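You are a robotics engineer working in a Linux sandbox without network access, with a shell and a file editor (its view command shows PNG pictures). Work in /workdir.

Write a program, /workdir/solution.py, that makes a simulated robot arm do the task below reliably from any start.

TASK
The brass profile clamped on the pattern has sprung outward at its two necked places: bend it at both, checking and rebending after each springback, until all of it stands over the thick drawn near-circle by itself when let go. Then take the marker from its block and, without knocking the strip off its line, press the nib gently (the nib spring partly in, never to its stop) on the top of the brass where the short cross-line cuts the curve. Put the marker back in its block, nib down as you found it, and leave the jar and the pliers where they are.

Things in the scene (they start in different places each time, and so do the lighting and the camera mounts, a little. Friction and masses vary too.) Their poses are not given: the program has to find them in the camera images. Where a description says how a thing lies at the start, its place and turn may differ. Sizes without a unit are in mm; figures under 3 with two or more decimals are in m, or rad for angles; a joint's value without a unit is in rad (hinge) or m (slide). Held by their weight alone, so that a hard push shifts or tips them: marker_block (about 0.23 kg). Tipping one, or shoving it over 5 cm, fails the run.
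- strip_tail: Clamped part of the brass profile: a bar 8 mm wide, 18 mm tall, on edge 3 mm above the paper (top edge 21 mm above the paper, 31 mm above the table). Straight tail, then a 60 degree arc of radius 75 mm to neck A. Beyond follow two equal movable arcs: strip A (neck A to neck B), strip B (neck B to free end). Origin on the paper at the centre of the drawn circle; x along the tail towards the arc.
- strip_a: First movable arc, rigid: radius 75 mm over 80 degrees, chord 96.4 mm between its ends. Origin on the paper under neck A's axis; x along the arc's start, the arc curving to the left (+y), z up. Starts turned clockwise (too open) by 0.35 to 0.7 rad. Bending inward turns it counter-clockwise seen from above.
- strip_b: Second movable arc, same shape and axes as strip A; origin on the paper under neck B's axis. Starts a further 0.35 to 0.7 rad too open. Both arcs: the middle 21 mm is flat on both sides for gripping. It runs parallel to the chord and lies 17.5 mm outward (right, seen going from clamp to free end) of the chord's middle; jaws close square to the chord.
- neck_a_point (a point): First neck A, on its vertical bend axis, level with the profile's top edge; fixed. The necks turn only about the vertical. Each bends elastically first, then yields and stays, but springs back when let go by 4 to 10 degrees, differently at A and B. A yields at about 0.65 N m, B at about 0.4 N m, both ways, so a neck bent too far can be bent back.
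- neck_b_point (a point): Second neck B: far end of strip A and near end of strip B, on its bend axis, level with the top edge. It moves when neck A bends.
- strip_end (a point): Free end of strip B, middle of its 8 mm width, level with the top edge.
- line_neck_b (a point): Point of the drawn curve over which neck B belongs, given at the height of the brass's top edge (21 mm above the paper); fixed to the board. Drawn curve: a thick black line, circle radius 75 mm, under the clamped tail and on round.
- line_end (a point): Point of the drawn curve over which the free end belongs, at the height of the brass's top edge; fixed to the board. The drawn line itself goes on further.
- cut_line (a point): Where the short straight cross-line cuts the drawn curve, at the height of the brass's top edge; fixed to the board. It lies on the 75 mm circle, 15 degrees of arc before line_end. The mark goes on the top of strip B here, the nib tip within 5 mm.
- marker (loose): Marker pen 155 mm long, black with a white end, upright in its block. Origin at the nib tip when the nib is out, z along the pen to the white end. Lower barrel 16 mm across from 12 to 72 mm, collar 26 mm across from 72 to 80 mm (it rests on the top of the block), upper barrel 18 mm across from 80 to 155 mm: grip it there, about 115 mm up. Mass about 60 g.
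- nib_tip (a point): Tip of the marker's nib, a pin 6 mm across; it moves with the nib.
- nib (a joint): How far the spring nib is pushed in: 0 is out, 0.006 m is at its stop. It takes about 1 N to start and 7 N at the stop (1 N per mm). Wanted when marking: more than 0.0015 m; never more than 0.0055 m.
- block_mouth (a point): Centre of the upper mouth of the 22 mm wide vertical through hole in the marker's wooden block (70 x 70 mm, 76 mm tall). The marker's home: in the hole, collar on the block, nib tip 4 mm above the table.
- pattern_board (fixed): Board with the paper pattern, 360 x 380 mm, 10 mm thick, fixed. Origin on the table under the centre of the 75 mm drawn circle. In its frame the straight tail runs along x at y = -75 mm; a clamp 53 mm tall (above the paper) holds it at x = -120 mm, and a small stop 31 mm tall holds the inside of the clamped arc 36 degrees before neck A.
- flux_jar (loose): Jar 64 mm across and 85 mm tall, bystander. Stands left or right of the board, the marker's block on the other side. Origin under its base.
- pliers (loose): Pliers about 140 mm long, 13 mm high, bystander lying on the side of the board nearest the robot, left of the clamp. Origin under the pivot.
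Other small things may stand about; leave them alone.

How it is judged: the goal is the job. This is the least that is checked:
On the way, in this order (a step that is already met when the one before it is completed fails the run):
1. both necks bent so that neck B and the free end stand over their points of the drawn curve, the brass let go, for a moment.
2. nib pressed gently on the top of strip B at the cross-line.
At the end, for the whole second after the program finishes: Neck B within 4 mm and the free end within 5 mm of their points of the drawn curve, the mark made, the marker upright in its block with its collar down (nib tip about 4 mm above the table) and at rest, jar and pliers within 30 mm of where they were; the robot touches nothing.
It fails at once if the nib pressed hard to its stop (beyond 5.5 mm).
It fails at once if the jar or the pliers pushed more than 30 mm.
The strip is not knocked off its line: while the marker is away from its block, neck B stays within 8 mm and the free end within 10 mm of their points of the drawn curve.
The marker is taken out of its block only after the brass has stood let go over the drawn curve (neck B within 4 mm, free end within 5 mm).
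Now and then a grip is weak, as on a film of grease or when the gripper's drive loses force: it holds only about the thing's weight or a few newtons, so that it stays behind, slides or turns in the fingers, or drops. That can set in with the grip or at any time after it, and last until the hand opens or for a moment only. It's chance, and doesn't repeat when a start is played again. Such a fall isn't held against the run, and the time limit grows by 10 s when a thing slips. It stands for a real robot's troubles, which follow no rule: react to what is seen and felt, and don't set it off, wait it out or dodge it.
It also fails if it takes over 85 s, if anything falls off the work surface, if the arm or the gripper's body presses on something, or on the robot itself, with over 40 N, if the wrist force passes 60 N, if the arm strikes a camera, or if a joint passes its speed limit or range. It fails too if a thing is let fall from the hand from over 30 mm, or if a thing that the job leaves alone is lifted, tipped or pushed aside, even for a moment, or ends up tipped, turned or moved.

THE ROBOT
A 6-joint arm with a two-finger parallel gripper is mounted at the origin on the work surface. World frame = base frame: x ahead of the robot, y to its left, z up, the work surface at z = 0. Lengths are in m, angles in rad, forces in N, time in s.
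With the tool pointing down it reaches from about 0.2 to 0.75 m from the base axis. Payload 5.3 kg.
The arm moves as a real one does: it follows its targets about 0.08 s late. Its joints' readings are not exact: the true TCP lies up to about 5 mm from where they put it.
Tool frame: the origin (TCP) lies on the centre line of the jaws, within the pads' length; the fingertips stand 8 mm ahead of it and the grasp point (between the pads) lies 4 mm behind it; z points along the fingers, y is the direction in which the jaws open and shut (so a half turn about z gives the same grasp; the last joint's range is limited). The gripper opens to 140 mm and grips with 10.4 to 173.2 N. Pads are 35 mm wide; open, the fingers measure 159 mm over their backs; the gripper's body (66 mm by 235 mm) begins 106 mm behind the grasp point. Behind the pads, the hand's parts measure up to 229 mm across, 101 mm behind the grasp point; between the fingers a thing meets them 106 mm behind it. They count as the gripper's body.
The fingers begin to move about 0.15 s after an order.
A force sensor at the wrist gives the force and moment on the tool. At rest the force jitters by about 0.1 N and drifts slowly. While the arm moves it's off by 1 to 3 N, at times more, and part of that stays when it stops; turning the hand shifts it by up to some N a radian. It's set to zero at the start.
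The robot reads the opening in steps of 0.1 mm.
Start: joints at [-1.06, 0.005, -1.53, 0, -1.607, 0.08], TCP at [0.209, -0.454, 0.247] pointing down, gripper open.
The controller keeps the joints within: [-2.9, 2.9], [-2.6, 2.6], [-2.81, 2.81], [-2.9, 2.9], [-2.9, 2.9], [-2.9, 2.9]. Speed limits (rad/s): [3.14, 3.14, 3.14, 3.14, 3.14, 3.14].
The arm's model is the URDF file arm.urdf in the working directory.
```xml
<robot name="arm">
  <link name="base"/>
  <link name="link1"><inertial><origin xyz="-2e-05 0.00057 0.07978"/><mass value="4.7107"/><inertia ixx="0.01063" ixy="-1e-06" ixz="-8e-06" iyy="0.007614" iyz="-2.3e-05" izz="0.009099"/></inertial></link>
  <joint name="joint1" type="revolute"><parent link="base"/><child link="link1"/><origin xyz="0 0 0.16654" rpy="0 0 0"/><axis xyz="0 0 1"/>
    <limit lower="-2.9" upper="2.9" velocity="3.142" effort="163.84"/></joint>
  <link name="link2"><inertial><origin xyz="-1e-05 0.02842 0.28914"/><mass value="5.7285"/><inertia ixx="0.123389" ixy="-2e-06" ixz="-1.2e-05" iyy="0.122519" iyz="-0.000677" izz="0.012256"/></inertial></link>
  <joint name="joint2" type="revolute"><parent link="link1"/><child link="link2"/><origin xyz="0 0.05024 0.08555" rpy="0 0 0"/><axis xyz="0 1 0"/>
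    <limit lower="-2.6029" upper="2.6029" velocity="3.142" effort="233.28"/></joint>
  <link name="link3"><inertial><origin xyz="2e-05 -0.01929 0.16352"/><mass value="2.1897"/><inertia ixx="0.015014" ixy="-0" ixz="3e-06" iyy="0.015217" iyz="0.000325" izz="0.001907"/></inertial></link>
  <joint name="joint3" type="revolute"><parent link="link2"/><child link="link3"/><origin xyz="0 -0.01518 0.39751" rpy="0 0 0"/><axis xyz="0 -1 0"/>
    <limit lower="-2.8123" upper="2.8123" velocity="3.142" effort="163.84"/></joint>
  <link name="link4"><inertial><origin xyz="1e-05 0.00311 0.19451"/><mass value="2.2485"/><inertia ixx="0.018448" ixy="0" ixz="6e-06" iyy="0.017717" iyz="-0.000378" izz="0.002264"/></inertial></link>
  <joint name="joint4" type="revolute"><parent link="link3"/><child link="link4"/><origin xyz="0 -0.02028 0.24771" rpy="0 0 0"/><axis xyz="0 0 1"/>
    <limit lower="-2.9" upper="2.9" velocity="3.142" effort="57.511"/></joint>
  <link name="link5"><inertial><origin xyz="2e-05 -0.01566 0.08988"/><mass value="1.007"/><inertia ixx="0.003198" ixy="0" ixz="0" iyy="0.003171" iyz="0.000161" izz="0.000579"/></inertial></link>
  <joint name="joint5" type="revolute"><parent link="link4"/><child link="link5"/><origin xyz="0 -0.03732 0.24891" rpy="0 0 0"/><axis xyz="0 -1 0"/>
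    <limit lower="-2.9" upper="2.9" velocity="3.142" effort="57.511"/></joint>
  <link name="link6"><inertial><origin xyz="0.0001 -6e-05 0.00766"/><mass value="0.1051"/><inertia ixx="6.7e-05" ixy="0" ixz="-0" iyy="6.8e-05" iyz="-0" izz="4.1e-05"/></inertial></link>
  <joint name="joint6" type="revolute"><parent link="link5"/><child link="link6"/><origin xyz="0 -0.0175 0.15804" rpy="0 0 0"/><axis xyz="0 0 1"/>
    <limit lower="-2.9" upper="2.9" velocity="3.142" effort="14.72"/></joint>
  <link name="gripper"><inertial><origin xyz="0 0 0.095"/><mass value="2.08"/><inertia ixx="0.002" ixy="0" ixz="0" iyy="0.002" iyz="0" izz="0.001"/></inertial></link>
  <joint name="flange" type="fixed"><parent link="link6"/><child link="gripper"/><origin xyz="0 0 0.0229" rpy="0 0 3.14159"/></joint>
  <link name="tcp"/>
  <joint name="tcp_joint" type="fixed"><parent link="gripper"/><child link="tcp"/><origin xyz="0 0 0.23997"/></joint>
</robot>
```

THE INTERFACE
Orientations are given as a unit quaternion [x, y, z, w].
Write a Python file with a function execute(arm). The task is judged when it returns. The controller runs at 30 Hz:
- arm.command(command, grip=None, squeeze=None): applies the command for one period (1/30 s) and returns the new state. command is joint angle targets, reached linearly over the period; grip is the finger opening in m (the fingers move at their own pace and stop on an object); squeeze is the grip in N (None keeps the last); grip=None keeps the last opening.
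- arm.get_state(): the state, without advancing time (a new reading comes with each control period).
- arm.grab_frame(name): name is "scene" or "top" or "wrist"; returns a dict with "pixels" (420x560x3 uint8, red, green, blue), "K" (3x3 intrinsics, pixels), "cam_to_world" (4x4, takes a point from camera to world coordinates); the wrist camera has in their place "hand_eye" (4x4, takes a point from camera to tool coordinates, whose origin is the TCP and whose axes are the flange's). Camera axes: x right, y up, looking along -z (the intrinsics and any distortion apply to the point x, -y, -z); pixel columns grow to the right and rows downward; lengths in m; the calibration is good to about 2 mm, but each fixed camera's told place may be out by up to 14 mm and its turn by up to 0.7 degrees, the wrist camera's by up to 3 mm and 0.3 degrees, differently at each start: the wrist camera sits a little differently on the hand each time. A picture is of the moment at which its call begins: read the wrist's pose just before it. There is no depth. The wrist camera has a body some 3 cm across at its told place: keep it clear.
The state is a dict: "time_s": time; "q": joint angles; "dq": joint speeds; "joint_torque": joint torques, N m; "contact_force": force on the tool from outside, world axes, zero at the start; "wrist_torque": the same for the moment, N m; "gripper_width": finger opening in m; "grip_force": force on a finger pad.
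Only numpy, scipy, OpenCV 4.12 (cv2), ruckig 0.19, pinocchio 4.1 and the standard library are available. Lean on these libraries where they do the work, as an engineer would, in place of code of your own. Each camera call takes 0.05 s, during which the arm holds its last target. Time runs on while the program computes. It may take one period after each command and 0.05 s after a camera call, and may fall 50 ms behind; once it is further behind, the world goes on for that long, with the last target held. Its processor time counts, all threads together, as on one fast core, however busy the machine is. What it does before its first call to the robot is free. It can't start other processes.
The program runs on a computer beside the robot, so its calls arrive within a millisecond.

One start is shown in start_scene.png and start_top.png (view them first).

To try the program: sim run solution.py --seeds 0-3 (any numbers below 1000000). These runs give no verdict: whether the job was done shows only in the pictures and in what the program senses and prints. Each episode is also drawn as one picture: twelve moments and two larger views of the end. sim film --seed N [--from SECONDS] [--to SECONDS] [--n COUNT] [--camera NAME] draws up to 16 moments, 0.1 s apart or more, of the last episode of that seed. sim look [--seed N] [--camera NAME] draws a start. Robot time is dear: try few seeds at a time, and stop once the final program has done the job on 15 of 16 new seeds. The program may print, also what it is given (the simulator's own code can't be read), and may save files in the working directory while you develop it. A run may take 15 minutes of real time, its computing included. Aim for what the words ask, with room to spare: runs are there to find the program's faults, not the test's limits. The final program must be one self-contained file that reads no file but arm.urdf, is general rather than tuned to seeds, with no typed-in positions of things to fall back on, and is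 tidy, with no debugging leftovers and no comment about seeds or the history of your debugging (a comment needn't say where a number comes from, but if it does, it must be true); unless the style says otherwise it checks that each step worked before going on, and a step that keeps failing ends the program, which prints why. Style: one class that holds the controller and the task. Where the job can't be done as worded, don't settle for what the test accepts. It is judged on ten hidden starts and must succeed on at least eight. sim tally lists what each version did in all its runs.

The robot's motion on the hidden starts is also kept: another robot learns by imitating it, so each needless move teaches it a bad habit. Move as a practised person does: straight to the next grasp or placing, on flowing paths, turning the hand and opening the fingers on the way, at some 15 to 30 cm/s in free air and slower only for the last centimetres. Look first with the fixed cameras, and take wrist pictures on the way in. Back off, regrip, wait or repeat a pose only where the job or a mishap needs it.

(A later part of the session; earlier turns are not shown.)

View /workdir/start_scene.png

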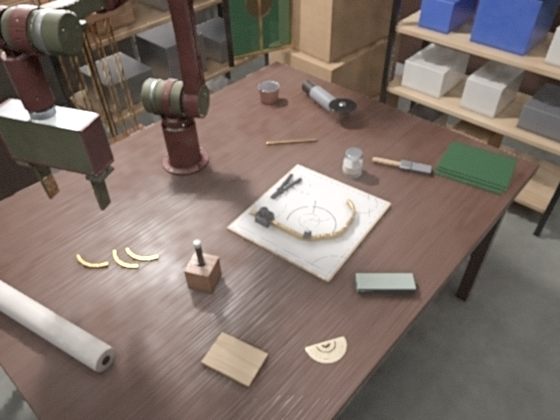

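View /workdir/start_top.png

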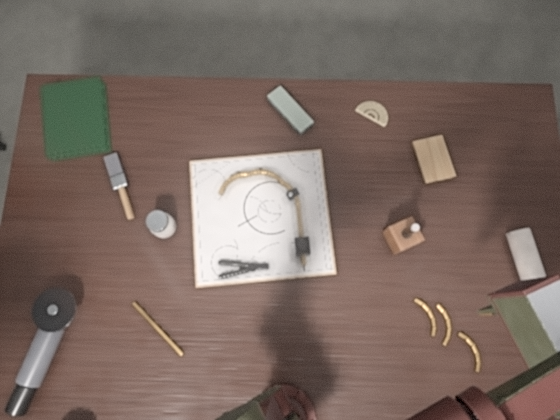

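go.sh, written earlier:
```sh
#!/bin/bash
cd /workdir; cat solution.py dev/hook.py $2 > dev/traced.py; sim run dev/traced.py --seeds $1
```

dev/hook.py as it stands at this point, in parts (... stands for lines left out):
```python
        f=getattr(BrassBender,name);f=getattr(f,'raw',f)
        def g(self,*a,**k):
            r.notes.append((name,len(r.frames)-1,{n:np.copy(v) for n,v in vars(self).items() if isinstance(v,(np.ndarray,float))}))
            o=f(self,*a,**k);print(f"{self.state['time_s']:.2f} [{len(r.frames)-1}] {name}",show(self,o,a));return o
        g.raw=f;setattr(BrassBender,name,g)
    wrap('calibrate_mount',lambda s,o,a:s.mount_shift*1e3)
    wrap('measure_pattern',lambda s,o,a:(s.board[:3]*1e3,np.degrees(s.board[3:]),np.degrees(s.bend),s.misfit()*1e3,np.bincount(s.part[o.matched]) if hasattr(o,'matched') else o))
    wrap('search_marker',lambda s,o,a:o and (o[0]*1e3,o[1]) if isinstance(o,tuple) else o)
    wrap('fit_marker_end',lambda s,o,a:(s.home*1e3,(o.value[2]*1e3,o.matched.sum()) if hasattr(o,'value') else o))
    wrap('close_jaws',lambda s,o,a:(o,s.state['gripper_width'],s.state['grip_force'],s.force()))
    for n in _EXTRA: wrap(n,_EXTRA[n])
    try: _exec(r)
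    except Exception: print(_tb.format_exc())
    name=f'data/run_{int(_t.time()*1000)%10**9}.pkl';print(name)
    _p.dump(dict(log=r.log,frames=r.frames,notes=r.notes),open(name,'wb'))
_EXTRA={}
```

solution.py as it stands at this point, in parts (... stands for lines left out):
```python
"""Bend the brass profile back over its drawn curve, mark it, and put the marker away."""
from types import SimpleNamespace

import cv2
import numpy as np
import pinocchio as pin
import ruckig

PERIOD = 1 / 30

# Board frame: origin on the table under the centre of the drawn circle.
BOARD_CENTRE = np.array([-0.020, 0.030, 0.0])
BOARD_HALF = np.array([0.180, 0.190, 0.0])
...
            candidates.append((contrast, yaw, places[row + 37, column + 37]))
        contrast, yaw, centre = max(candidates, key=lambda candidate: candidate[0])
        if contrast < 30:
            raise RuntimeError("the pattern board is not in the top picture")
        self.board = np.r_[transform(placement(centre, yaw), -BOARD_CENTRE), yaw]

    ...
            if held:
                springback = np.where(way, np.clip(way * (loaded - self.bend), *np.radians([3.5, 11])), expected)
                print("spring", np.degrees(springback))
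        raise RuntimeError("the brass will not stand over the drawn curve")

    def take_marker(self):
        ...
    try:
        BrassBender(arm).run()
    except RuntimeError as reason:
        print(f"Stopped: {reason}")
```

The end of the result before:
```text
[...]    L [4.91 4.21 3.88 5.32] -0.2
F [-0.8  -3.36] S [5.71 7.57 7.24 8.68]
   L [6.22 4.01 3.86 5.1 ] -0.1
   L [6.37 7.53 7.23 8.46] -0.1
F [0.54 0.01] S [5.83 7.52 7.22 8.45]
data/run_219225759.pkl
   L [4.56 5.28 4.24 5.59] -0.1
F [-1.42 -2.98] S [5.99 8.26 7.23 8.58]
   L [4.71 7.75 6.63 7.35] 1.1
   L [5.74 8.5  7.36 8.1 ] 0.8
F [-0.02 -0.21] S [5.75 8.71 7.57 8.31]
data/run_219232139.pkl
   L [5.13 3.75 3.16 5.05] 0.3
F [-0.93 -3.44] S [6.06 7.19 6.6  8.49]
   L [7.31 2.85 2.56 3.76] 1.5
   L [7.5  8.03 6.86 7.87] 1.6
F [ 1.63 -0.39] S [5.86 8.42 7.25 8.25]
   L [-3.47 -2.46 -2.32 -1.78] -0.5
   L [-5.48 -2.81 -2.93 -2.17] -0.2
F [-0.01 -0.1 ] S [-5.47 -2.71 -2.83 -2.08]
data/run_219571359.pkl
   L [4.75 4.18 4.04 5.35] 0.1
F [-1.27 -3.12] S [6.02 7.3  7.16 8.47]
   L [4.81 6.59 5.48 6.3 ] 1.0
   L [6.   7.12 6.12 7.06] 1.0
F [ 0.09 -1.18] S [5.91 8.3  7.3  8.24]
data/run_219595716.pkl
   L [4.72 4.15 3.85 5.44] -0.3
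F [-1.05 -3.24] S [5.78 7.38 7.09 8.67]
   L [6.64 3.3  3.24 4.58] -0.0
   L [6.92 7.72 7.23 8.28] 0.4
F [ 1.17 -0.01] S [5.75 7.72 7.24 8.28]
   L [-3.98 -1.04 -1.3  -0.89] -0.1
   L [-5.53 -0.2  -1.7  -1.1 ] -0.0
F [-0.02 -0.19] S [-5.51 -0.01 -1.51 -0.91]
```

```bash
cd /workdir; cp solution.py dev/v2.py; cat > solution.py <<'E'
"""Bend the brass profile back over its drawn curve, mark it, and put the marker away.

The top camera finds things roughly; the wrist camera measures them by fitting their
outlines to the edges in its pictures. One grip on strip B steers both necks at once.

A tool pose is (x, y, z, yaw, tilt): yaw is the heading of the hand's camera side, and a
positive tilt swings the fingers from straight down towards that heading.
A bend is the pair of angles at necks A and B, zero on the drawn curve, positive inward.
An outline is a 2 x N array of points and of points just ahead of them along an edge,
running so that the brighter side is on the left.
"""
from types import SimpleNamespace

import cv2
import numpy as np
import pinocchio as pin
import ruckig

PERIOD = 1 / 30
UP = np.array([0.0, 0.0, 1.0])

# The pattern, in the board's frame: origin on the table under the centre of the circle.
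BOARD_CENTRE = np.array([-0.020, 0.030, 0.0])
BOARD_HALF = np.array([0.180, 0.190, 0.0])
CLEAR_PAPER = np.array([0.122, 0.0, 0.0])
PAPER_Z, BRASS_Z = 0.010, 0.031
RADIUS, BRASS_HALF, INK_HALF = 0.075, 0.0039, 0.0011
NECK_A, NECK_B, FLAT_B, CUT, FREE_END = np.radians([-30, 50, 90, 115, 130])

# The marker, with lengths measured from the tip of its nib, and its block.
SHOULDER, COLLAR, WHITE_END, MARKER_LENGTH = 0.012, 0.076, 0.143, 0.155
LOWER_RADIUS, UPPER_RADIUS, COLLAR_RADIUS = 0.008, 0.009, 0.013
NIB_HOME_Z, BLOCK_TOP, HOLE_RADIUS = 0.004, 0.076, 0.011

# How the work is done.
FAST, STEADY, SLOW, CREEP = 0.28, 0.18, 0.09, 0.02
OPENING, NARROW_OPENING = 0.050, 0.032
BRASS_SQUEEZE, MARKER_SQUEEZE, LYING_SQUEEZE = 90.0, 16.0, 40.0
GRIP_RADIUS, GRIP_Z = 0.0743, 0.025      # TCP when gripping strip B
NIB_REACH = 0.111                        # from the TCP to the nib when gripping the marker
HOVER_Z = 0.205                          # TCP above the standing marker
CARRY_Z = BLOCK_TOP + 0.025              # nib while it is carried
PRESS_FORCE = 4.3                        # the middle of the nib's travel
ON_LINE = np.array([0.0016, 0.0023])     # neck B and free end, to stop bending
OFF_LINE = np.array([0.0035, 0.0045])    # neck B and free end, to bend again

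RED, BLUE, INK, YELLOW = range(4)
RIM, LINE, TAIL, ARC_A, ARC_B = range(5)


# ---------------------------------------------------------------------------- geometry

def heading(angle):
    angle = np.asarray(angle, float)
    return np.stack([np.cos(angle), np.sin(angle), np.zeros_like(angle)], -1)


def wrap(angle, span=2 * np.pi):
    return (angle + span / 2) % span - span / 2


def placement(position, yaw=0.0, lean=(0.0, 0.0)):
    matrix = np.eye(4)
    matrix[:3, :3] = pin.exp3(np.array([*lean, 0.0])) @ pin.exp3(yaw * UP)
    matrix[:3, 3] = position
    return matrix


def turn_about(pivot, yaw=0.0, lean=(0.0, 0.0)):
    return placement(pivot, yaw, lean) @ placement(-pivot)


def transform(matrix, points):
    return points @ matrix[:3, :3].T + matrix[:3, 3]


def tool_matrix(pose):
    return placement(pose[:3], pose[3]) @ placement(0, lean=(0, -pose[4])) * [1, -1, -1, 1]


def arc_placements(bend):
    """Where a bend puts strips A and B, relative to their places on the drawn curve."""
    first = turn_about(RADIUS * heading(NECK_A), bend[0])
    return first, first @ turn_about(RADIUS * heading(NECK_B), bend[1])


def grid(centre, half, step):
    x, y = np.meshgrid(*(np.arange(-h, h + step / 2, step) for h in half))
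    return np.stack([x + centre[0], y + centre[1], np.zeros_like(x)], -1)


def beyond_board(points):
    """How far points in the board's frame lie outside its rim."""
    return (np.abs(points - BOARD_CENTRE) - BOARD_HALF)[..., :2].max(-1)


def straight(start, end, count):
    points = np.linspace(start, end, count)
    return np.stack([points, points + 0.01 * np.subtract(end, start)])


def curved(start, end, count, radius=RADIUS):
    angles = np.linspace(start, end, count)
    return radius * heading([angles, angles + 0.01 * (end - start)])


def both_sides(outline, half_width):
    """The two edges of a bright band along an outline; of a dark one if half_width < 0."""
    right = np.cross(outline[1] - outline[0], UP)
    right *= half_width / np.linalg.norm(right, axis=1, keepdims=True)
    return np.hstack([outline + right, (outline - right)[::-1]])


def mirrored(outline):
    return np.hstack([outline, outline[::-1] * [1, -1, 1]])


def faces_away(outline, eye):
    """Which points of a top edge stand clear against the ground, their wall being hidden."""
    right = np.cross(outline[1] - outline[0], UP)
    sight = eye - outline[0]
    return (right * sight).sum(1) < 0.02 * sight[:, 2] * np.linalg.norm(right, axis=1)


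def pattern_outline():
    """The outline of the board, its lines and the brass on its curve, and each point's part."""
    corners = BOARD_CENTRE + BOARD_HALF * [[-1, -1, 0], [1, -1, 0], [1, 1, 0], [-1, 1, 0]]
    rim = [straight(corners[i - 1], corners[i], 24)[:, 1:-1] for i in range(4)]
    lines = [curved(-0.2, 3.45, 40), straight(0.05 * heading(CUT), 0.10 * heading(CUT), 10)]
    tail = [straight([-0.085, -RADIUS, 0], [0, -RADIUS, 0], 10), curved(NECK_A - 0.35, NECK_A - 0.1, 4)]
    parts = [np.hstack(rim) + PAPER_Z * UP,
             both_sides(np.hstack(lines), -INK_HALF) + PAPER_Z * UP,
             both_sides(np.hstack(tail), BRASS_HALF) + BRASS_Z * UP,
             both_sides(curved(NECK_A + 0.12, NECK_B - 0.12, 20), BRASS_HALF) + BRASS_Z * UP,
             both_sides(curved(NECK_B + 0.12, FREE_END - 0.04, 28), BRASS_HALF) + BRASS_Z * UP]
    return np.hstack(parts), np.repeat(range(len(parts)), [part.shape[1] for part in parts])


def lying_outline():
    """The outline of the marker's black part from above: origin at the collar, x to the nib."""
    front, back = COLLAR - SHOULDER, COLLAR - WHITE_END
    return mirrored(np.hstack([
        straight([back + 0.003, UPPER_RADIUS, 0], [-0.008, UPPER_RADIUS, 0], 12),
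        straight([0.008, LOWER_RADIUS, 0], [front - 0.003, LOWER_RADIUS, 0], 12),
        straight([back, 0.001, 0.008], [back, 0.006, 0.007], 4),
        straight([front, 0.0065, 0.005], [front, 0.0045, 0.006], 3)]))


# ---------------------------------------------------------------------------- pictures

def project(intrinsics, camera, points):
    local = (points - camera[:3, 3]) @ camera[:3, :3]
    return intrinsics[:2, 2] + local[..., :2] * [-intrinsics[0, 0], intrinsics[1, 1]] / local[..., 2:]


def sample(image, pixels):
    return cv2.remap(image, pixels.astype(np.float32), None, cv2.INTER_LINEAR, borderValue=np.nan)


def rectified(view, layer, places):
    return sample(view.layers[layer], project(view.K, view.camera, places))


def colour_layers(pixels):
    """Red, blue, red with the brass blanked out, and yellowness relative to the paper."""
    red, green, blue = cv2.split(cv2.GaussianBlur(pixels.astype(np.float32), (0, 0), 0.7))
    warm = (red + green) / 2
    few_blue, few_warm = blue[::8, ::8], warm[::8, ::8]
    white = few_blue >= np.percentile(few_blue, 90)
    yellow = warm - blue * np.float32(np.median(few_warm[white] / few_blue[white]))
    ink = red.copy()
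    ink[cv2.dilate((yellow > 18).astype(np.uint8), None) > 0] = np.nan
    return np.stack([red, blue, ink, yellow])


def standing_out(view, layer, places, step):
    """Log brightness of a grid of places against the ground around them; 0 where unseen."""
    image = rectified(view, layer, places)
    seen = np.isfinite(image)
    filled = np.where(seen, image, 255 * (np.indices(image.shape).sum(0) % 2)).astype(np.uint8)
    ground = cv2.medianBlur(filled, 2 * round(0.04 / step) + 1)
    return np.where(seen, np.log((filled + 10.0) / (ground + 10.0)), 0).astype(np.float32)


def find_edges(layers, layer, outline, reach):
    """Seeks an edge within reach pixels across each point of a projected outline."""
    along = outline[1] - outline[0]
    along /= np.linalg.norm(along, axis=1, keepdims=True)
    normal = along[:, ::-1] * [-1, 1]
    steps = np.arange(-reach - 1.5, reach + 1.6, 0.5)
    pixels = outline[0][:, None] + normal[:, None] * steps[:, None]
    profile = np.empty(pixels.shape[:2])
    layer = np.broadcast_to(layer, len(profile))
    for index in np.unique(layer):
        rows = layer == index
        profile[rows] = sum(sample(layers[index], pixels[rows] + side * along[rows, None])
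                            for side in (-0.7, 0.7)) / 2
    fall = profile[:, :-2] - profile[:, 2:]
    before, here, after, steps = fall[:, :-2], fall[:, 1:-1], fall[:, 2:], steps[2:-2]
    peaks = (here > 3) & (here >= before) & (here > after)
    best = np.where(peaks, here * np.exp(-0.5 * (steps / reach) ** 2), 0).argmax(1)
    pick = np.arange(len(best)), best
    found = peaks[pick] & np.isfinite(here[:, np.abs(steps) <= 0.5]).all(1)
    curvature = np.minimum((before - 2 * here + after)[pick], -1e-6)
    offset = steps[best] + 0.25 * (before - after)[pick] / curvature
    return outline[0] + normal * offset[:, None], normal, found


def fit_outline(layers, layer, model, guess, spread, stages):
    """Fits the parameters of a projected outline to a picture's edges, robustly.

    spread is how far each parameter may be off its guess; a stage is a reach in pixels and
    the points to use. Returns the parameters and which points ended up on an edge.
    """
    spread = np.asarray(spread)
    shift, identity = np.zeros(len(spread)), np.eye(len(spread))
    for reach, wanted in stages:
        outline = model(guess + spread * shift)
        edges, normal, found = find_edges(layers, layer, outline, reach)
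        used = found & wanted
        gap = ((outline[0] - edges) * normal).sum(1)[used]
        moved = np.stack([model(guess + spread * (shift + 1e-3 * unit))[0] for unit in identity])
        slope = ((moved - outline[0]) * normal).sum(2).T[used] / 1e-3
        noise, step = max(0.5, reach / 8), np.zeros_like(shift)
        for scale in np.geomspace(reach, noise, 8):
            weight = (noise * (1 + ((gap + slope @ step) / scale) ** 2)) ** -2
            step = -np.linalg.solve(slope.T @ (slope * weight[:, None]) + identity,
                                    slope.T @ (weight * gap) + shift)
        shift += step
    used[used] = np.abs(gap + slope @ step) < 1.0
    return guess + spread * shift, used


class BrassBender:
    """The arm's controller and the task."""

    def __init__(self, arm):
        self.model = pin.buildModelFromUrdf("arm.urdf")
        self.data = self.model.createData()
        self.tcp = self.model.getFrameId("tcp")
        self.outline, self.part = pattern_outline()

        self.arm = arm
        self.state = arm.get_state()
        self.joints = np.array(self.state["q"])
        tool = self.forward(self.joints)
        self.pose = np.array([*tool[:3, 3], np.arctan2(tool[1, 0], tool[0, 0]), 0.0])
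        self.goal = self.pose.copy()      # where the strokes under way will end
        self.last_step = np.zeros(5)
        self.strokes = []
        self.opening = self.squeeze = None

        self.mount_shift = np.zeros(3)    # true less told place of the wrist camera
        self.board = None                 # x, y, z and yaw
        self.bend = np.zeros(2)
        self.overview = None              # the first top picture, its camera in the board's frame
        self.home = None                  # the nib when the marker stands in its block
        self.home_on_board = None
        self.grip = None                  # how the marker sits in the fingers

    # ------------------------------------------------------------------------ motion

    def forward(self, joints):
        pin.framesForwardKinematics(self.model, self.data, np.asarray(joints))
        return self.data.oMf[self.tcp].homogeneous

    def inverse(self, pose, joints):
        target = tool_matrix(pose)
        for _ in range(3):
            tool = self.forward(joints)
            error = np.r_[target[:3, 3] - tool[:3, 3], pin.log3(target[:3, :3] @ tool[:3, :3].T)]
            jacobian = pin.computeFrameJacobian(self.model, self.data, joints, self.tcp,
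                                                pin.LOCAL_WORLD_ALIGNED)
            joints = joints + np.linalg.solve(jacobian, error)
        return joints

    def start_path(self, path, speed):
        """Starts a stroke shaped as path(0..1). Strokes add up, so overlapping ones blend."""
        steps = np.diff([path(s) for s in np.linspace(0, 1, 9)], axis=0)
        length = np.linalg.norm(steps * [1, 1, 1, 0.15, 0.3], axis=1).sum()
        if length < 1e-5:
            return
        request, profile = ruckig.InputParameter(1), ruckig.Trajectory(1)
        request.target_position = [1.0]
        request.max_velocity = [speed / length]
        request.max_acceleration = [3 * max(speed, SLOW) / length]
        request.max_jerk = [15 * max(speed, SLOW) / length]
        ruckig.Ruckig(1).calculate(request, profile)
        self.strokes.append(SimpleNamespace(path=path, profile=profile, time=0.0, end=path(1.0)))
        self.goal = self.goal + path(1.0) - path(0.0)

    def start_move(self, pose, speed):
        change = pose - self.goal
        self.start_path(lambda s: s * change, speed)

    def start_level(self, pose, speed):
        self.start_move(np.r_[pose[:2], self.goal[2], pose[3:]], speed)

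    def start_vertical(self, height, speed):
        self.start_move(np.r_[self.goal[:2], height, self.goal[3:]], speed)

    def tick(self):
        pose = self.goal.copy()
        for stroke in self.strokes:
            stroke.time = min(stroke.time + PERIOD, stroke.profile.duration)
            pose += stroke.path(stroke.profile.at_time(stroke.time)[0][0]) - stroke.end
        self.strokes = [stroke for stroke in self.strokes if stroke.time < stroke.profile.duration]
        joints = self.inverse(pose, self.joints)
        if (np.abs(joints - self.joints).max() > 2.8 * PERIOD
                or (np.abs(joints) > self.model.upperPositionLimit).any()):
            raise RuntimeError("the next pose is beyond the arm's limits")
        self.last_step, self.pose, self.joints = pose - self.pose, pose, joints
        self.state = self.arm.command(joints, grip=self.opening, squeeze=self.squeeze)

    def follow(self, lead=0.0, until=lambda: False):
        """Runs the strokes up to lead seconds before their end; True if until() came first."""
        while not until():
            if all(stroke.profile.duration - stroke.time <= lead for stroke in self.strokes):
                return False
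            self.tick()
        return True

    def brake(self):
        step = self.last_step
        self.goal, self.strokes = self.pose.copy(), []
        count = int(np.linalg.norm(step[:3]) / (1.5 * PERIOD ** 2))
        for share in np.linspace(1, 0, count + 1, endpoint=False)[1:]:
            self.goal = self.goal + share * step
            self.tick()

    def lower(self, height, speed, limit, lead=0.0):
        """Goes down to a height; stops and returns False if it meets more than limit newtons."""
        rest = self.force()[2]
        self.start_vertical(height, speed)
        blocked = self.follow(lead, until=lambda: self.force()[2] - rest > limit)
        if blocked:
            self.brake()
        return not blocked

    def wait(self, seconds):
        for _ in range(round(seconds / PERIOD)):
            self.tick()

    def force(self):
        return np.asarray(self.state["contact_force"])

    def close_jaws(self, squeeze, narrowest, widest):
        """Closes the jaws; True if they grip firmly on a thing of the expected width."""
        self.opening, self.squeeze = 0.0, squeeze
        for _ in range(30):
            width = self.state["gripper_width"]
            self.tick()
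            if self.firm() and abs(width - self.state["gripper_width"]) < 2e-4:
                return narrowest < width < widest
        return False

    def firm(self):
        return self.state["grip_force"] > 0.6 * self.squeeze

    # ------------------------------------------------------------------------ cameras

    def wrist_view(self, calibrate=False):
        """A wrist picture with the hand blanked out, and the poses it was taken from."""
        state = self.arm.get_state()
        frame = self.arm.grab_frame("wrist")
        whole, half = colour_layers(frame["pixels"]), state["gripper_width"] / 2
        if calibrate:
            self.calibrate_mount(whole, frame, half)
        mount = placement(self.mount_shift) @ frame["hand_eye"]
        hand = np.zeros(whole.shape[1:], np.uint8)
        finger = [(-0.001, 0.010), (0.011, 0.010), (-0.001, -0.090), (0.019, -0.090)]
        carriage = [(0.0, -0.085), (0.085, -0.085), (0.0, -0.110), (0.085, -0.110)]
        for side in (-1, 1):
            for section in (finger, carriage):
                solid = np.array([(x, side * (half + y), z) for x in (-0.019, 0.018) for y, z in section])
                corners = project(frame["K"], mount, solid).round().astype(np.int32)
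                cv2.fillConvexPoly(hand, cv2.convexHull(corners), 1)
        body_row = project(frame["K"], mount, np.array([0.035, 0.0, -0.110]))[1]
        hand[int(body_row):] = 1
        tool = self.forward(state["q"])
        return SimpleNamespace(layers=np.where(hand, np.float32(np.nan), whole), whole=whole,
                               K=frame["K"], camera=tool @ mount, tool=tool, mount=mount)

    def calibrate_mount(self, layers, frame, half):
        """Finds where the wrist camera really sits, from the fingers' backs and tips."""
        back = straight([0.0168, half + 0.0090, 0.002], [0.0168, half + 0.0124, -0.046], 14)
        tip = straight([0.0168, half + 0.0040, 0.0075], [0.0168, half + 0.0070, 0.0075], 4)
        outline = mirrored(np.hstack([back, tip]))
        shift, matched = fit_outline(
            layers, RED, lambda shift: project(frame["K"], placement(shift) @ frame["hand_eye"], outline),
            np.zeros(3), [0.002] * 3, [(8, True), (3, True), (2, True)])
        if matched.mean() > 0.6:
            self.mount_shift = shift

    # ------------------------------------------------------------------------ seeing the pattern

    def board_matrix(self):
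        return placement(self.board[:3], self.board[3])

    def search_board(self, view):
        """Finds the board roughly, as a bright rectangle of its size anywhere within reach."""
        step, size = 0.008, 37
        places = grid([0.5, 0.0], [0.5, 0.56], step)
        bright = np.nan_to_num(rectified(view, BLUE, places + PAPER_Z * UP))
        window = grid([0, 0], [size * step] * 2, step)
        candidates = []
        for yaw in np.radians(np.arange(-42, 43, 3)):
            outside = beyond_board(transform(placement(BOARD_CENTRE, -yaw), window))
            inner, outer = (-0.03 < outside) & (outside <= 0), (0 < outside) & (outside < 0.03)
            template = (inner / inner.sum() - outer / outer.sum()).astype(np.float32)
            _, contrast, _, (column, row) = cv2.minMaxLoc(cv2.matchTemplate(bright, template, cv2.TM_CCORR))
            candidates.append((contrast, yaw, places[row + size, column + size]))
        contrast, yaw, centre = max(candidates, key=lambda candidate: candidate[0])
        if contrast < 30:
            raise RuntimeError("the pattern board is not in the top picture")
        self.board = np.r_[transform(placement(centre, yaw), -BOARD_CENTRE), yaw]

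    def search_bend(self, view):
        """Finds the bend roughly, as the one that lays both arcs over the most yellow."""
        angles = np.arange(-0.9, 0.4, 0.025)
        first, second = (angle.reshape(-1, 1) for angle in np.meshgrid(angles, angles))
        neck_a, neck_b = RADIUS * np.exp(1j * np.array([NECK_A, NECK_B]))
        along = np.exp(1j * np.linspace(0.1, 1.35, 8))
        arc_b = neck_b + neck_b * (along - 1) * np.exp(1j * second)
        both = np.hstack([np.broadcast_to(neck_a * along, arc_b.shape), arc_b])
        both = neck_a + (both - neck_a) * np.exp(1j * first)
        points = np.stack([both.real, both.imag, np.full(both.shape, BRASS_Z - 0.003)], -1)
        yellow = rectified(view, YELLOW, transform(self.board_matrix(), points))
        best = np.nan_to_num(yellow, nan=15).clip(0, 60).mean(1).argmax()
        self.bend = np.r_[first[best], second[best]]

    def fit_pattern(self, view, pivot, stages):
        """Refines the board and the bend; returns how many points of each part matched.

        The picture may lean a little about pivot, which keeps the result true near there.
        """
        def camera(value):
            board = placement(value[:3], value[3])
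            return np.linalg.inv(board) @ turn_about(pivot, lean=value[4:6]) @ view.camera

        def bent(value):
            outline = self.outline.copy()
            for part, matrix in zip((ARC_A, ARC_B), arc_placements(value[6:])):
                outline[:, self.part == part] = transform(matrix, outline[:, self.part == part])
            return outline

        guess = np.r_[self.board, 0.0, 0.0, self.bend]
        sharp = (self.part < TAIL) | faces_away(bent(guess), camera(guess)[:3, 3])
        value, matched = fit_outline(
            view.layers, np.array([RED, INK, YELLOW, YELLOW, YELLOW])[self.part],
            lambda value: project(view.K, camera(value), bent(value)),
            guess, [0.01, 0.01, 0.005, 0.02, 0.007, 0.007, 0.1, 0.1],
            [(reach, sharp & np.isin(self.part, parts)) for reach, parts in stages])
        self.board, self.bend = value[:4], value[6:]
        return np.bincount(self.part[matched], minlength=5)

    def measure_pattern(self, view, rough=False, least_on_b=10):
        """Measures the board and the bend in a wrist picture; False if it shows them poorly."""
        before, pivot = (self.board, self.bend), view.tool[:3, 3]
        if rough:
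            self.fit_pattern(view, pivot, [(32, [RIM]), (8, [RIM, TAIL])])
        self.search_bend(view)
        counts = self.fit_pattern(view, pivot, [(6, [RIM, TAIL, ARC_A, ARC_B]), (3, range(5)), (2, range(5))])
        if counts[:ARC_A].sum() >= 20 and counts[ARC_A] >= 10 and counts[ARC_B] >= least_on_b:
            return True
        self.board, self.bend = before
        return False

    def look_at_pattern(self, view):
        """Measures the pattern, if need be in a new picture taken at rest."""
        if not self.measure_pattern(view):
            self.follow()
            self.wait(0.2)
            if not self.measure_pattern(self.wrist_view(), rough=True):
                raise RuntimeError("the wrist camera cannot make out the brass and the drawn curve")

    def misfit(self):
        """How far neck B and the free end are from their points of the drawn curve."""
        points = RADIUS * heading([NECK_B, FREE_END])
        return np.linalg.norm(transform(arc_placements(self.bend)[1], points) - points, axis=1)

    # ------------------------------------------------------------------------ seeing the marker

    def search_marker(self, view, centre, half, step):
        """Seeks a small white end over a dark barrel in a block; returns the nib, or None."""
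        def ring(radius):
            size = round(radius / step)
            return cv2.circle(np.zeros((2 * size + 1,) * 2, np.uint8), (size, size), size, 1)

        def ring_mean(image, radius):
            return cv2.filter2D(np.nan_to_num(image), -1, ring(radius) / ring(radius).sum())

        places = grid(centre, half, step) + self.board[2] * UP
        end = np.nan_to_num(rectified(view, BLUE, places + (NIB_HOME_Z + MARKER_LENGTH - 0.002) * UP))
        block, collar, barrel = (rectified(view, RED, places + (BLOCK_TOP + height) * UP)
                                 for height in (0.0, 0.004, 0.02))
        core = cv2.blur(end, (round(0.01 / step),) * 2)
        darkness = 2 * ring_mean(block, 0.024) - np.nan_to_num(collar + barrel, nan=510)
        score = core - cv2.dilate(end, ring(0.018)) + np.minimum(core - ring_mean(end, 0.018), darkness)
        best = np.unravel_index(score.argmax(), score.shape)
        return places[best] + NIB_HOME_Z * UP if score[best] > 30 else None

    def fit_circle(self, view, layer, rim, centre, sharp):
        """Fits a level outline's centre to a picture; None if the picture does not show it."""
        value, matched = fit_outline(
            view.layers, layer,
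            lambda value: project(view.K, view.camera, rim * value[2] + [*value[:2], centre[2]]),
            np.r_[centre[:2], 1.0], [0.005, 0.005, 0.03], [(8, sharp), (3, sharp), (2, sharp)])
        return value[:2] if matched.mean() > 0.33 else None

    def marker_stands(self, view):
        """Whether the marker stands in its block in this wrist picture; refines its home."""
        nib = self.search_marker(view, self.home, [0.045, 0.045], 0.0015)
        if nib is None:
            return False
        rim, end = curved(0.0, 2 * np.pi, 41, UPPER_RADIUS)[:, 1:], nib + MARKER_LENGTH * UP
        centre = self.fit_circle(view, BLUE, rim, end, faces_away(rim + end, view.camera[:3, 3]))
        if centre is not None:
            self.home = np.r_[centre, nib[2]]
        return centre is not None

    def measure_hole(self, view):
        rim = curved(2 * np.pi, 0.0, 41, HOLE_RADIUS)[:, 1:]
        centre = self.fit_circle(view, RED, rim, self.home + (BLOCK_TOP - NIB_HOME_Z) * UP, True)
        if centre is not None:
            self.home = np.r_[centre, self.home[2]]

    def in_hand(self, points, length, slant):
        """Points of the marker (z from its nib) in the tool's frame, for each length and slant."""
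        length, slant = np.reshape(length, (-1, 1)), np.reshape(slant, (-1, 1))
        x, y, z = points[:, 0], points[:, 1], length - points[:, 2]
        sin, cos = np.sin(slant), np.cos(slant)
        return self.grip.pivot + np.stack(np.broadcast_arrays(x * cos + z * sin, y, z * cos - x * sin), -1)

    def end_looks(self, view, length, slant):
        """The fine pattern of light where the held marker's white end would be, normalised."""
        fan = 0.0087 * heading(np.linspace(-1.1, 1.1, 11))
        skin = np.vstack([fan + height * UP for height in np.arange(0.137, MARKER_LENGTH, 0.0015)]
                         + [share * fan + MARKER_LENGTH * UP for share in np.linspace(0.6, 1, 5)])
        light = np.log(view.whole[BLUE] + 10)
        detail = np.tanh((light - cv2.GaussianBlur(light, (0, 0), 2)) / 0.3)
        looks = sample(detail, project(view.K, view.mount, self.in_hand(skin, length, slant)))
        looks -= looks.mean(1, keepdims=True)
        return looks / np.linalg.norm(looks, axis=1, keepdims=True)

    def track_slip(self, view):
        """Updates the grip if the marker has slid or turned in the fingers."""
        grip = self.grip
        if grip.look is None:
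            return
        lengths, slants = np.arange(0.100, 0.170, 0.0005), grip.slant + np.radians(np.arange(-6, 6.1, 0.25))
        fan = heading(np.linspace(-1.3, 1.3, 13))

        def best_length(slant):
            return lengths[(self.end_looks(view, lengths, slant) @ grip.look).argmax()]

        def brightness(radius, length):
            points = self.in_hand(radius * fan + SHOULDER * UP, length, slants)
            return np.log(sample(view.whole[RED], project(view.K, view.mount, points)) + 10)

        length = best_length(grip.slant)
        if abs(length - grip.length) < 0.002:
            return
        for _ in range(2):
            edge = brightness(LOWER_RADIUS + 0.001, length) - brightness(LOWER_RADIUS - 0.001, length)
            edge = edge.clip(-0.2, 0.2).mean(1)
            if edge.max() > 0.08:
                grip.slant = slants[edge.argmax()]
            length = best_length(grip.slant)
        grip.length, grip.slipped = length, True

    def search_fallen(self, view, centre, half):
        """Seeks a dark bar of the marker's size that was not there at the start.

        Returns its middle and heading, or None.
        """
        step = 0.003
        places = grid(centre, [half, half], step) + (self.board[2] + 0.018) * UP
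        earlier = standing_out(self.overview, RED, transform(np.linalg.inv(self.board_matrix()), places), step)
        dark = (-standing_out(view, RED, places, step)).clip(0, 0.5)
        dark[cv2.dilate((earlier < -0.4).astype(np.uint8), None) > 0] *= 0.3
        window = grid([0, 0], [27 * step] * 2, step)
        candidates = []
        for yaw in np.radians(np.arange(0, 180, 5)):
            along, across, _ = np.abs(transform(placement(0, -yaw), window)).transpose(2, 0, 1)
            bar = (along < 0.066) & (across < 0.007)
            around = (along < 0.080) & (across < 0.022) & ((along > 0.069) | (across > 0.012))
            score = cv2.filter2D(dark, -1, bar / bar.sum() - 0.7 * around / around.sum(),
                                 borderType=cv2.BORDER_CONSTANT)
            _, best, _, (column, row) = cv2.minMaxLoc(score)
            candidates.append((best, places[row, column], yaw))
        best, middle, yaw = max(candidates, key=lambda candidate: candidate[0])
        return (middle, yaw) if best > 0.2 else None

    def measure_fallen(self, middle):
        """Looks down on the lying marker; returns its collar and its nib's heading, or None."""
        above = np.r_[middle[:2], 0.13, self.goal[3], 0.0]
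        self.move_over(above - np.r_[0.07 * heading(above[3]), 0, 0])
        self.wait(0.2)
        view = self.wrist_view()
        found = self.search_fallen(view, middle, 0.13)
        if found is None:
            return None
        middle, yaw = found
        on_board = beyond_board(transform(np.linalg.inv(self.board_matrix()), middle)) < 0
        middle[2] = self.board[2] + on_board * PAPER_Z + COLLAR_RADIUS
        tip = grid([COLLAR - MARKER_LENGTH + 0.006, 0], [0.003, 0.002], 0.001) + 0.008 * UP
        ends = [np.nanmean(np.append(rectified(view, BLUE, transform(placement(middle, way), tip)), 0))
                for way in (yaw, yaw + np.pi)]
        outline = lying_outline()
        value, matched = fit_outline(
            view.layers, RED,
            lambda value: project(view.K, view.camera, transform(placement(value[:3], value[3]), outline)),
            np.r_[middle, yaw + np.pi * np.argmin(ends[::-1])], [0.005, 0.005, 0.003, 0.05],
            [(8, True), (4, True), (3, True)])
        return (value[:3], value[3], view) if matched.mean() > 0.3 else None

    # ------------------------------------------------------------------------ the brass

    def survey(self):
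        """Finds the board, the bend and the marker with the top camera."""
        frame = self.arm.grab_frame("top")
        view = SimpleNamespace(layers=colour_layers(frame["pixels"]), K=frame["K"], camera=frame["cam_to_world"])
        self.search_board(view)
        self.fit_pattern(view, self.board[:3], [(4, [RIM])])
        self.search_bend(view)
        home = self.search_marker(view, self.board, [0.24, 0.56], 0.003)
        if home is None:
            raise RuntimeError("the marker is not in the top picture")
        to_board = np.linalg.inv(self.board_matrix())
        self.home_on_board = transform(to_board, home)
        view.camera = to_board @ view.camera
        self.overview = view
        self.board[2] = 0.0

    def brass_grip(self, bend, height=GRIP_Z):
        """The tool pose that grips the flat of strip B at a bend."""
        arc = self.board_matrix() @ arc_placements(bend)[1]
        point = transform(arc, GRIP_RADIUS * heading(FLAT_B) + height * UP)
        return np.r_[point, self.board[3] + bend.sum(), 0.0]

    def reach_brass(self):
        """Brings the open jaws to just above strip B, measuring the pattern on the way."""
        self.opening = OPENING
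        self.start_move(self.brass_grip(self.bend, 0.18), FAST)
        self.follow(lead=0.5)
        if self.measure_pattern(self.wrist_view(calibrate=True), rough=True, least_on_b=0):
            self.start_move(self.brass_grip(self.bend, GRIP_Z + 0.025), STEADY)
        self.follow(lead=0.35)
        self.look_at_pattern(self.wrist_view(calibrate=True))

    def grip_brass(self):
        grip = self.brass_grip(self.bend)
        if np.linalg.norm((grip - self.goal) * [1, 1, 0, 0.04, 0]) > 0.012:
            self.start_vertical(grip[2] + 0.025, STEADY)
            self.follow(lead=0.1)
            self.start_level(grip, STEADY)
            self.follow(lead=0.1)
        self.start_move(grip, SLOW)
        self.follow(lead=0.15)
        return self.close_jaws(BRASS_SQUEEZE, 0.006, 0.012)

    def start_bend(self, target):
        start = self.bend
        self.start_path(lambda s: self.brass_grip(start + s * (target - start)), SLOW)

    def bend_to(self, target):
        """Steers the gripped brass to a bend and measures it there; False if the grip gave."""
        width, rest = self.state["gripper_width"], self.force()
        self.start_bend(target)
        gave = self.follow(until=lambda: self.state["gripper_width"] > width + 0.002
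                           or np.linalg.norm(self.force() - rest) > 35)
        if gave:
            self.brake()
        self.wait(0.15)
        view = self.wrist_view()
        if not self.measure_pattern(view, least_on_b=0) or gave:
            return False
        # The fingers hide most of strip B, but its flat lies on the jaws' centre line.
        strip_a = self.board_matrix() @ arc_placements(self.bend)[0]
        x, y, _ = transform(np.linalg.inv(strip_a), view.tool[:3, 3]) - RADIUS * heading(NECK_B)
        standoff = GRIP_RADIUS - RADIUS * np.cos(FLAT_B - NECK_B)
        self.bend[1] = wrap(np.arctan2(y, x) - FLAT_B - np.arccos(standoff / np.hypot(x, y)))
        return np.abs(self.bend - target).max() < np.radians(6)

    def overbend(self, way, springback):
        """Bends each neck the given way (0: holds it) past the curve by its springback."""
        if springback is None:
            return self.bend_to(way * np.radians(5))
        target = np.where(way, way * springback, self.bend)
        # The arm yields a little under load: stop short, and do the rest by sight.
        held = self.bend_to(target - way * np.radians([2.2, 0.8]))
        for _ in range(2):
            short = way * np.maximum(way * (target - self.bend), 0)
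            if held and np.abs(short).max() > np.radians(0.4):
                held = self.bend_to(self.bend + short)
        return held

    def shape_brass(self):
        """Bends, lets go and looks, until the brass stands over the curve by itself."""
        springback = None
        for _ in range(8):
            free = self.bend
            way = -np.sign(free) * (np.abs(free) > np.radians([0.45, 0.6]))
            held = self.grip_brass() and self.overbend(way, springback)
            loaded = self.bend
            expected = np.radians([7, 7]) if springback is None else springback
            self.start_bend(loaded - way * np.minimum(expected, np.abs(loaded - free)))
            self.wait(0.1)
            self.opening = OPENING
            self.wait(0.45)
            self.follow()
            self.look_at_pattern(self.wrist_view())
            if (self.misfit() < ON_LINE).all():
                return
            if held:
                sprung = np.clip(way * (loaded - self.bend), *np.radians([3.5, 11]))
                springback = np.where(way, sprung, expected)
        raise RuntimeError("the brass will not stand over the drawn curve")

    # ------------------------------------------------------------------------ the marker

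    def holding(self):
        return self.grip is not None and self.state["gripper_width"] > 0.012

    def carry(self, lead=0.0, until=lambda: False):
        """As follow, but stops and returns False if the marker leaves the fingers."""
        self.follow(lead, lambda: until() or not self.holding())
        if not self.holding():
            self.brake()
        return self.holding()

    def note_grip(self, nib, slant, above_nib):
        """Notes the marker's place in the fingers, which hold it above_nib from its nib."""
        nib = transform(np.linalg.inv(self.forward(self.state["q"])), nib) * [1, 0, 1]
        pivot = nib - above_nib * np.array([np.sin(slant), 0.0, np.cos(slant)])
        self.grip = SimpleNamespace(pivot=pivot, length=above_nib, slant=slant, look=None, slipped=False)

    def nib_in_tool(self):
        return self.in_hand(np.zeros((1, 3)), self.grip.length, self.grip.slant)[0, 0]

    def nib_height(self):
        return transform(tool_matrix(self.pose), self.nib_in_tool())[2] - self.board[2]

    def marker_pose(self, point, height):
        """The tool pose that holds the marker upright over a point, its nib at a height."""
        pose = np.r_[0.0, 0.0, 0.0, self.goal[3], -self.grip.slant]
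        pose[:3] = np.r_[point[:2], self.board[2] + height] - transform(tool_matrix(pose), self.nib_in_tool())
        return pose

    def reach_marker(self):
        """Swings the open jaws up and over the marker, turning to lie along the brass."""
        if self.home is None:
            self.home = transform(self.board_matrix(), self.home_on_board)
        self.start_vertical(self.board[2] + HOVER_Z, FAST)
        self.follow(until=lambda: self.pose[2] > BRASS_Z + 0.015)
        self.start_level(np.r_[self.home, self.board[3] + CUT - np.pi / 2, 0.0], FAST)
        self.follow(lead=0.12)
        if not self.marker_stands(self.wrist_view()):
            self.start_vertical(HOVER_Z + 0.05, STEADY)
            self.follow()
            if not self.marker_stands(self.wrist_view()):
                raise RuntimeError("the wrist camera cannot find the marker in its block")

    def grasp_marker(self):
        self.start_move(np.r_[self.home + NIB_REACH * UP, self.goal[3:]], STEADY)
        self.follow(lead=0.1)
        if not self.close_jaws(MARKER_SQUEEZE, 0.015, 0.021):
            return False
        self.note_grip(self.home, 0.0, NIB_REACH + 0.012)
        self.grip.look = self.end_looks(self.wrist_view(), self.grip.length, 0.0)[0]
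        return True

    def over_cut(self, height):
        """The tool pose with the nib at a height over the brass's top at the cross-line."""
        spot = transform(self.board_matrix() @ arc_placements(self.bend)[1], RADIUS * heading(CUT))
        return self.marker_pose(spot, BRASS_Z + height)

    def carry_to_cut(self):
        """Draws the marker from its block and brings the nib to just above the cross-line."""
        self.start_move(self.marker_pose(self.home, CARRY_Z), STEADY)
        self.carry(until=lambda: self.nib_height() > BLOCK_TOP + 0.004 or not self.firm())
        if not self.firm():
            self.brake()
            return False
        self.start_level(self.over_cut(0.0), FAST)
        if not self.carry(lead=0.4):
            return False
        self.track_slip(self.wrist_view())
        self.start_level(self.over_cut(0.0), SLOW)
        if not self.lower(self.over_cut(0.008)[2], SLOW if self.grip.slipped else STEADY, 6.0):
            return False
        view = self.wrist_view()
        self.track_slip(view)
        self.look_at_pattern(view)
        return self.holding() and self.nib_height() > BRASS_Z + 0.004 and (self.misfit() < OFF_LINE).all()

    def press_nib(self):
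        """Lowers the nib by feel until its spring is about half in; False if it never is."""
        top = self.over_cut(0.0)
        self.start_level(top, SLOW)
        readings = []
        while len(readings) < 6 or self.pose[2] > top[2] + 0.003:
            self.goal[2] -= 0.015 * PERIOD
            self.tick()
            readings.append(self.force()[2])
        rest = np.median(readings)

        def load():
            return np.mean(readings[-3:]) - rest

        # The brass sags under the nib, so the hand travels further than the spring does.
        while load() < PRESS_FORCE - 0.3 and self.pose[2] > top[2] - 0.014 and self.holding():
            self.goal[2] -= np.clip(0.005 * (PRESS_FORCE - load()), 0.004, 0.015) * PERIOD
            self.tick()
            readings.append(self.force()[2])
        for _ in range(6):
            self.tick()
            readings.append(self.force()[2])
        self.track_slip(self.wrist_view())
        return load() > PRESS_FORCE - 1.0

    def enter_hole(self):
        """Brings the held marker's barrel into the block's hole; False if it is lost on the way."""
        self.start_vertical(self.marker_pose(self.home, CARRY_Z)[2], STEADY)
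        near = np.linalg.norm((self.marker_pose(self.home, 0.0) - self.pose)[:2]) < 0.2
        if not self.carry(until=lambda: self.nib_height() > (BLOCK_TOP if near else BRASS_Z + 0.01)):
            return False
        self.start_level(self.marker_pose(self.home, CARRY_Z), FAST)
        if not self.carry(lead=0.3):
            return False
        view = self.wrist_view()
        self.track_slip(view)
        self.measure_hole(view)
        if not self.grip.slipped:
            self.start_level(self.marker_pose(self.home, CARRY_Z), SLOW)
            return self.carry(lead=0.15)
        # After a slip the nib's place is less sure along the pads: feel for the hole.
        for offset in (0.0, 0.004, -0.004, 0.008, -0.008):
            aim = self.home + offset * heading(self.goal[3])
            self.start_move(self.marker_pose(aim, BLOCK_TOP + 0.008), SLOW)
            if not self.carry():
                return False
            self.wait(0.3)
            if self.lower(self.marker_pose(aim, BLOCK_TOP - SHOULDER - 0.008)[2], CREEP, 2.5):
                return self.holding()
            self.start_vertical(self.marker_pose(aim, BLOCK_TOP + 0.008)[2], SLOW)
            self.follow(lead=0.15)
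        raise RuntimeError("the marker will not go into its hole")

    def seat_marker(self):
        """Lowers the held marker until its collar is on the block, unless it is lost first."""
        in_hole = (self.nib_height() < BLOCK_TOP - SHOULDER
                   and np.linalg.norm((self.marker_pose(self.home, 0.0) - self.pose)[:2]) < 0.01)
        for _ in range(3):
            if not (in_hole or self.enter_hole()):
                return
            seat = self.marker_pose(self.home, NIB_HOME_Z + 0.001)[2]
            if self.lower(seat, SLOW, 7.0, lead=0.1) or self.nib_height() < BLOCK_TOP - 2 * SHOULDER:
                return
            self.grip.slipped, in_hole = True, False
        raise RuntimeError("the marker will not go into its hole")

    def put_marker_away(self):
        """Ends with the marker seen standing in its block and the open hand above it."""
        for _ in range(4):
            if self.holding():
                self.seat_marker()
            self.grip, self.opening = None, OPENING
            self.wait(0.2)
            near = np.linalg.norm(self.pose[:2] - self.home[:2]) < 0.08
            if near:
                self.start_move(np.r_[self.home[:2], self.board[2] + HOVER_Z, self.goal[3], 0.0], STEADY)
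                self.follow()
                if self.marker_stands(self.wrist_view()):
                    return
            self.pick_up_fallen()
        raise RuntimeError("the marker could not be put back in its block")

    # ------------------------------------------------------------------------ a fallen marker

    def move_over(self, pose):
        """Goes to a pose over everything that stands on the table."""
        self.start_vertical(max(self.goal[2], pose[2], 0.12), STEADY)
        self.follow(until=lambda: self.pose[2] > 0.10)
        self.start_move(pose, FAST)
        self.follow()

    def find_fallen(self):
        """Looks round for the fallen marker; returns what measure_fallen does."""
        here, yaw = self.goal[:3], self.goal[3]
        for offset in ([0, 0, 0], [-0.13, 0.07, 0], [-0.05, -0.2, 0], [-0.05, 0.25, 0]):
            place = transform(placement(here, yaw), np.array(offset))
            place[:2] *= np.clip(np.hypot(*place[:2]), 0.3, 0.7) / np.hypot(*place[:2])
            self.move_over(np.r_[place[:2], 0.27, yaw, 0.0])
            self.wait(0.3)
            found = self.search_fallen(self.wrist_view(), place, 0.36)
            lying = found and self.measure_fallen(found[0])
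            if lying:
                return lying
        raise RuntimeError("the fallen marker cannot be found")

    def free_grip_site(self, collar, yaw, view):
        """The distance from the collar towards the nib at which both fingers have most room."""
        step = 0.002
        local = grid([0, 0], [0.11, 0.07], step)
        places = transform(placement([*collar[:2], self.board[2] + PAPER_Z], yaw), local)
        clutter = np.maximum(*(np.abs(standing_out(view, layer, places, step)) for layer in (RED, BLUE)))
        clutter = (clutter > 0.5) | (np.linalg.norm((places - self.home)[..., :2], axis=-1) < 0.05)
        beside = np.abs(np.abs(local[..., 1]) - 0.021) < 0.008
        sites = [-0.028, -0.038, -0.048, 0.028, -0.058, 0.038, 0.048]
        crowding = [clutter[beside & (np.abs(local[..., 0] - site) < 0.021)].mean() for site in sites]
        return sites[np.argmin(crowding + 0.01 * np.arange(len(sites)))]

    def lay_out_fallen(self):
        """Lifts the marker from where it fell and lays it on clear paper, to be picked up aslant."""
        collar, yaw, view = self.find_fallen()
        site = self.free_grip_site(collar, yaw, view)
        point = collar + site * heading(yaw)
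        on_board = beyond_board(transform(np.linalg.inv(self.board_matrix()), point)) < 0.015
        hand_yaw = np.arctan2(point[1], point[0])
        hand_yaw += wrap(yaw - hand_yaw, np.pi)
        self.opening = NARROW_OPENING
        self.start_move(np.r_[point[:2], 0.07, hand_yaw, 0.0], STEADY)
        self.follow()
        if not self.lower(self.board[2] + on_board * PAPER_Z + 0.010, 2 * CREEP, 4.0):
            self.start_vertical(self.goal[2] + 0.004, SLOW)
            self.follow()
        if not self.close_jaws(LYING_SQUEEZE, 0.014, 0.028):
            return None
        self.start_vertical(0.12, STEADY)
        self.follow(until=lambda: self.pose[2] > 0.10)
        new_yaw = self.board[3] + np.copysign(np.pi / 2, hand_yaw - self.board[3])
        middle = transform(self.board_matrix(), CLEAR_PAPER)
        point = middle + site * heading(yaw + new_yaw - hand_yaw)
        self.start_level(np.r_[point, new_yaw, 0.0], FAST)
        self.follow(lead=0.2)
        if self.state["gripper_width"] < 0.012:
            return None
        self.start_vertical(self.board[2] + PAPER_Z + 0.035, STEADY)
        self.follow()
        self.lower(self.board[2] + PAPER_Z + 0.010, CREEP, 3.0)
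        self.opening = NARROW_OPENING
        self.wait(0.5)
        return middle

    def pick_up_fallen(self):
        """Grips the fallen marker aslant, so that tilting the hand back stands it upright."""
        middle = self.lay_out_fallen()
        lying = None if middle is None else self.measure_fallen(middle)
        if lying is None:
            return
        collar, yaw, _ = lying
        yaw = self.board[3] + wrap(yaw - self.board[3])
        # It rests on its collar and its white end, nib slightly up.
        rise = (COLLAR_RADIUS - UPPER_RADIUS) / (MARKER_LENGTH - COLLAR - 0.004)
        axis, tilt = heading(yaw) + rise * UP, np.pi / 4
        collar[2] = self.board[2] + PAPER_Z + COLLAR_RADIUS
        grasp = np.r_[(collar - 0.028 * axis)[:2], self.board[2] + PAPER_Z + 0.0195, yaw, tilt]
        self.opening = NARROW_OPENING
        self.start_move(grasp + np.r_[0.04 * UP, 0, 0], FAST)
        self.follow()
        self.lower(grasp[2], 2 * CREEP, 4.0)
        self.wait(0.2)
        if not self.close_jaws(LYING_SQUEEZE, 0.015, 0.021):
            return
        self.note_grip(collar + COLLAR * axis, np.pi / 2 + rise - tilt, COLLAR + 0.035)
        self.grip.slipped = True
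        self.start_vertical(self.board[2] + HOVER_Z, STEADY)
        if self.carry(until=lambda: self.pose[2] > 0.15):
            sideways = np.arctan2(self.home[1], self.home[0]) + np.copysign(np.pi / 2, yaw - self.board[3])
            self.start_level(np.r_[self.goal[:3], sideways, -self.grip.slant], FAST)
            self.carry(lead=0.5)

    # ------------------------------------------------------------------------ the task

    def run(self):
        self.survey()
        for _ in range(4):
            if (self.misfit() > OFF_LINE).any():
                self.reach_brass()
                self.shape_brass()
            self.reach_marker()
            marked = self.grasp_marker() and self.carry_to_cut() and self.press_nib()
            self.put_marker_away()
            if marked:
                return
        raise RuntimeError("the mark could not be made")


def execute(arm):
    try:
        BrassBender(arm).run()
    except RuntimeError as reason:
        print(f"Stopped: {reason}")
E
python3 - <<'E'
s=open('dev/hook.py').read()
a=s.index("    wrap('calibrate_mount'");b=s.index("    for n in _EXTRA")
s=s[:a]+'''    G=lambda s:s.grip and (s.grip.pivot*1e3,round(s.grip.length*1e3,1),round(np.degrees(s.grip.slant),1),s.grip.slipped)
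    wrap('calibrate_mount',lambda s,o,a:s.mount_shift*1e3)
    wrap('fit_pattern',lambda s,o,a:(setattr(s,'_c',o),None)[1])
    wrap('measure_pattern',lambda s,o,a:f"{o} {s.board[:3]*1e3} {np.degrees(s.bend)} {s.misfit()*1e3} {s._c}")
    wrap('bend_to',lambda s,o,a:f"{o} {np.degrees(a[0])} -> {np.degrees(s.bend)}")
    wrap('marker_stands',lambda s,o,a:f"{o} {s.home*1e3} at {s.pose[:3]*1e3}")
    wrap('measure_hole',lambda s,o,a:s.home*1e3)
    wrap('track_slip',lambda s,o,a:G(s))
    wrap('close_jaws',lambda s,o,a:f"{o} {s.state['gripper_width']} {s.state['grip_force']:.1f}")
    wrap('press_nib',lambda s,o,a:f"{o} F {np.mean([l[0]['contact_force'][2] for l in r.log[-3:]])-np.median([l[0]['contact_force'][2] for l in r.log[-55:-35]]):.2f} depth {(s.nib_height()-BRASS_Z)*1e3:.1f}")
    wrap('lower',lambda s,o,a:f"{o} {(s.pose[2]-a[0])*1e3:.1f}")
    wrap('search_fallen',lambda s,o,a:o and (o[0]*1e3,np.degrees(o[1])))
    wrap('measure_fallen',lambda s,o,a:o and (o[0]*1e3,np.degrees(o[1])))
    for n in ('carry_to_cut','enter_hole','free_grip_site','lay_out_fallen','pick_up_fallen','run'): wrap(n,lambda s,o,a:o)
'''+s[b:]
s=s.replace('''o=f(self,*a,**k);print(f"{self.state['time_s']:.2f} [{len(r.frames)-1}] {name}",show(self,o,a));return o''','''o=f(self,*a,**k);t=show(self,o,a)
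            if name!='fit_pattern' and not(name=='measure_pattern' and self.state['gripper_width']<.012 and o): print(f"{self.state['time_s']:.2f} [{len(r.frames)-1}] {name}",t)
            return o''')
s=s.replace("    name=f'data","    w=[l[0] for l in r.log if l[2]==0];print('weak:',[round(b['time_s'],2) for a,b in zip(w,w[1:]) if a['grip_force']>10>b['grip_force']])\n    name=f'data")
open('dev/hook.py','w').write(s)
E
mkdir -p data/old; mv data/run_* data/old/; dev/go.sh 5-7
```

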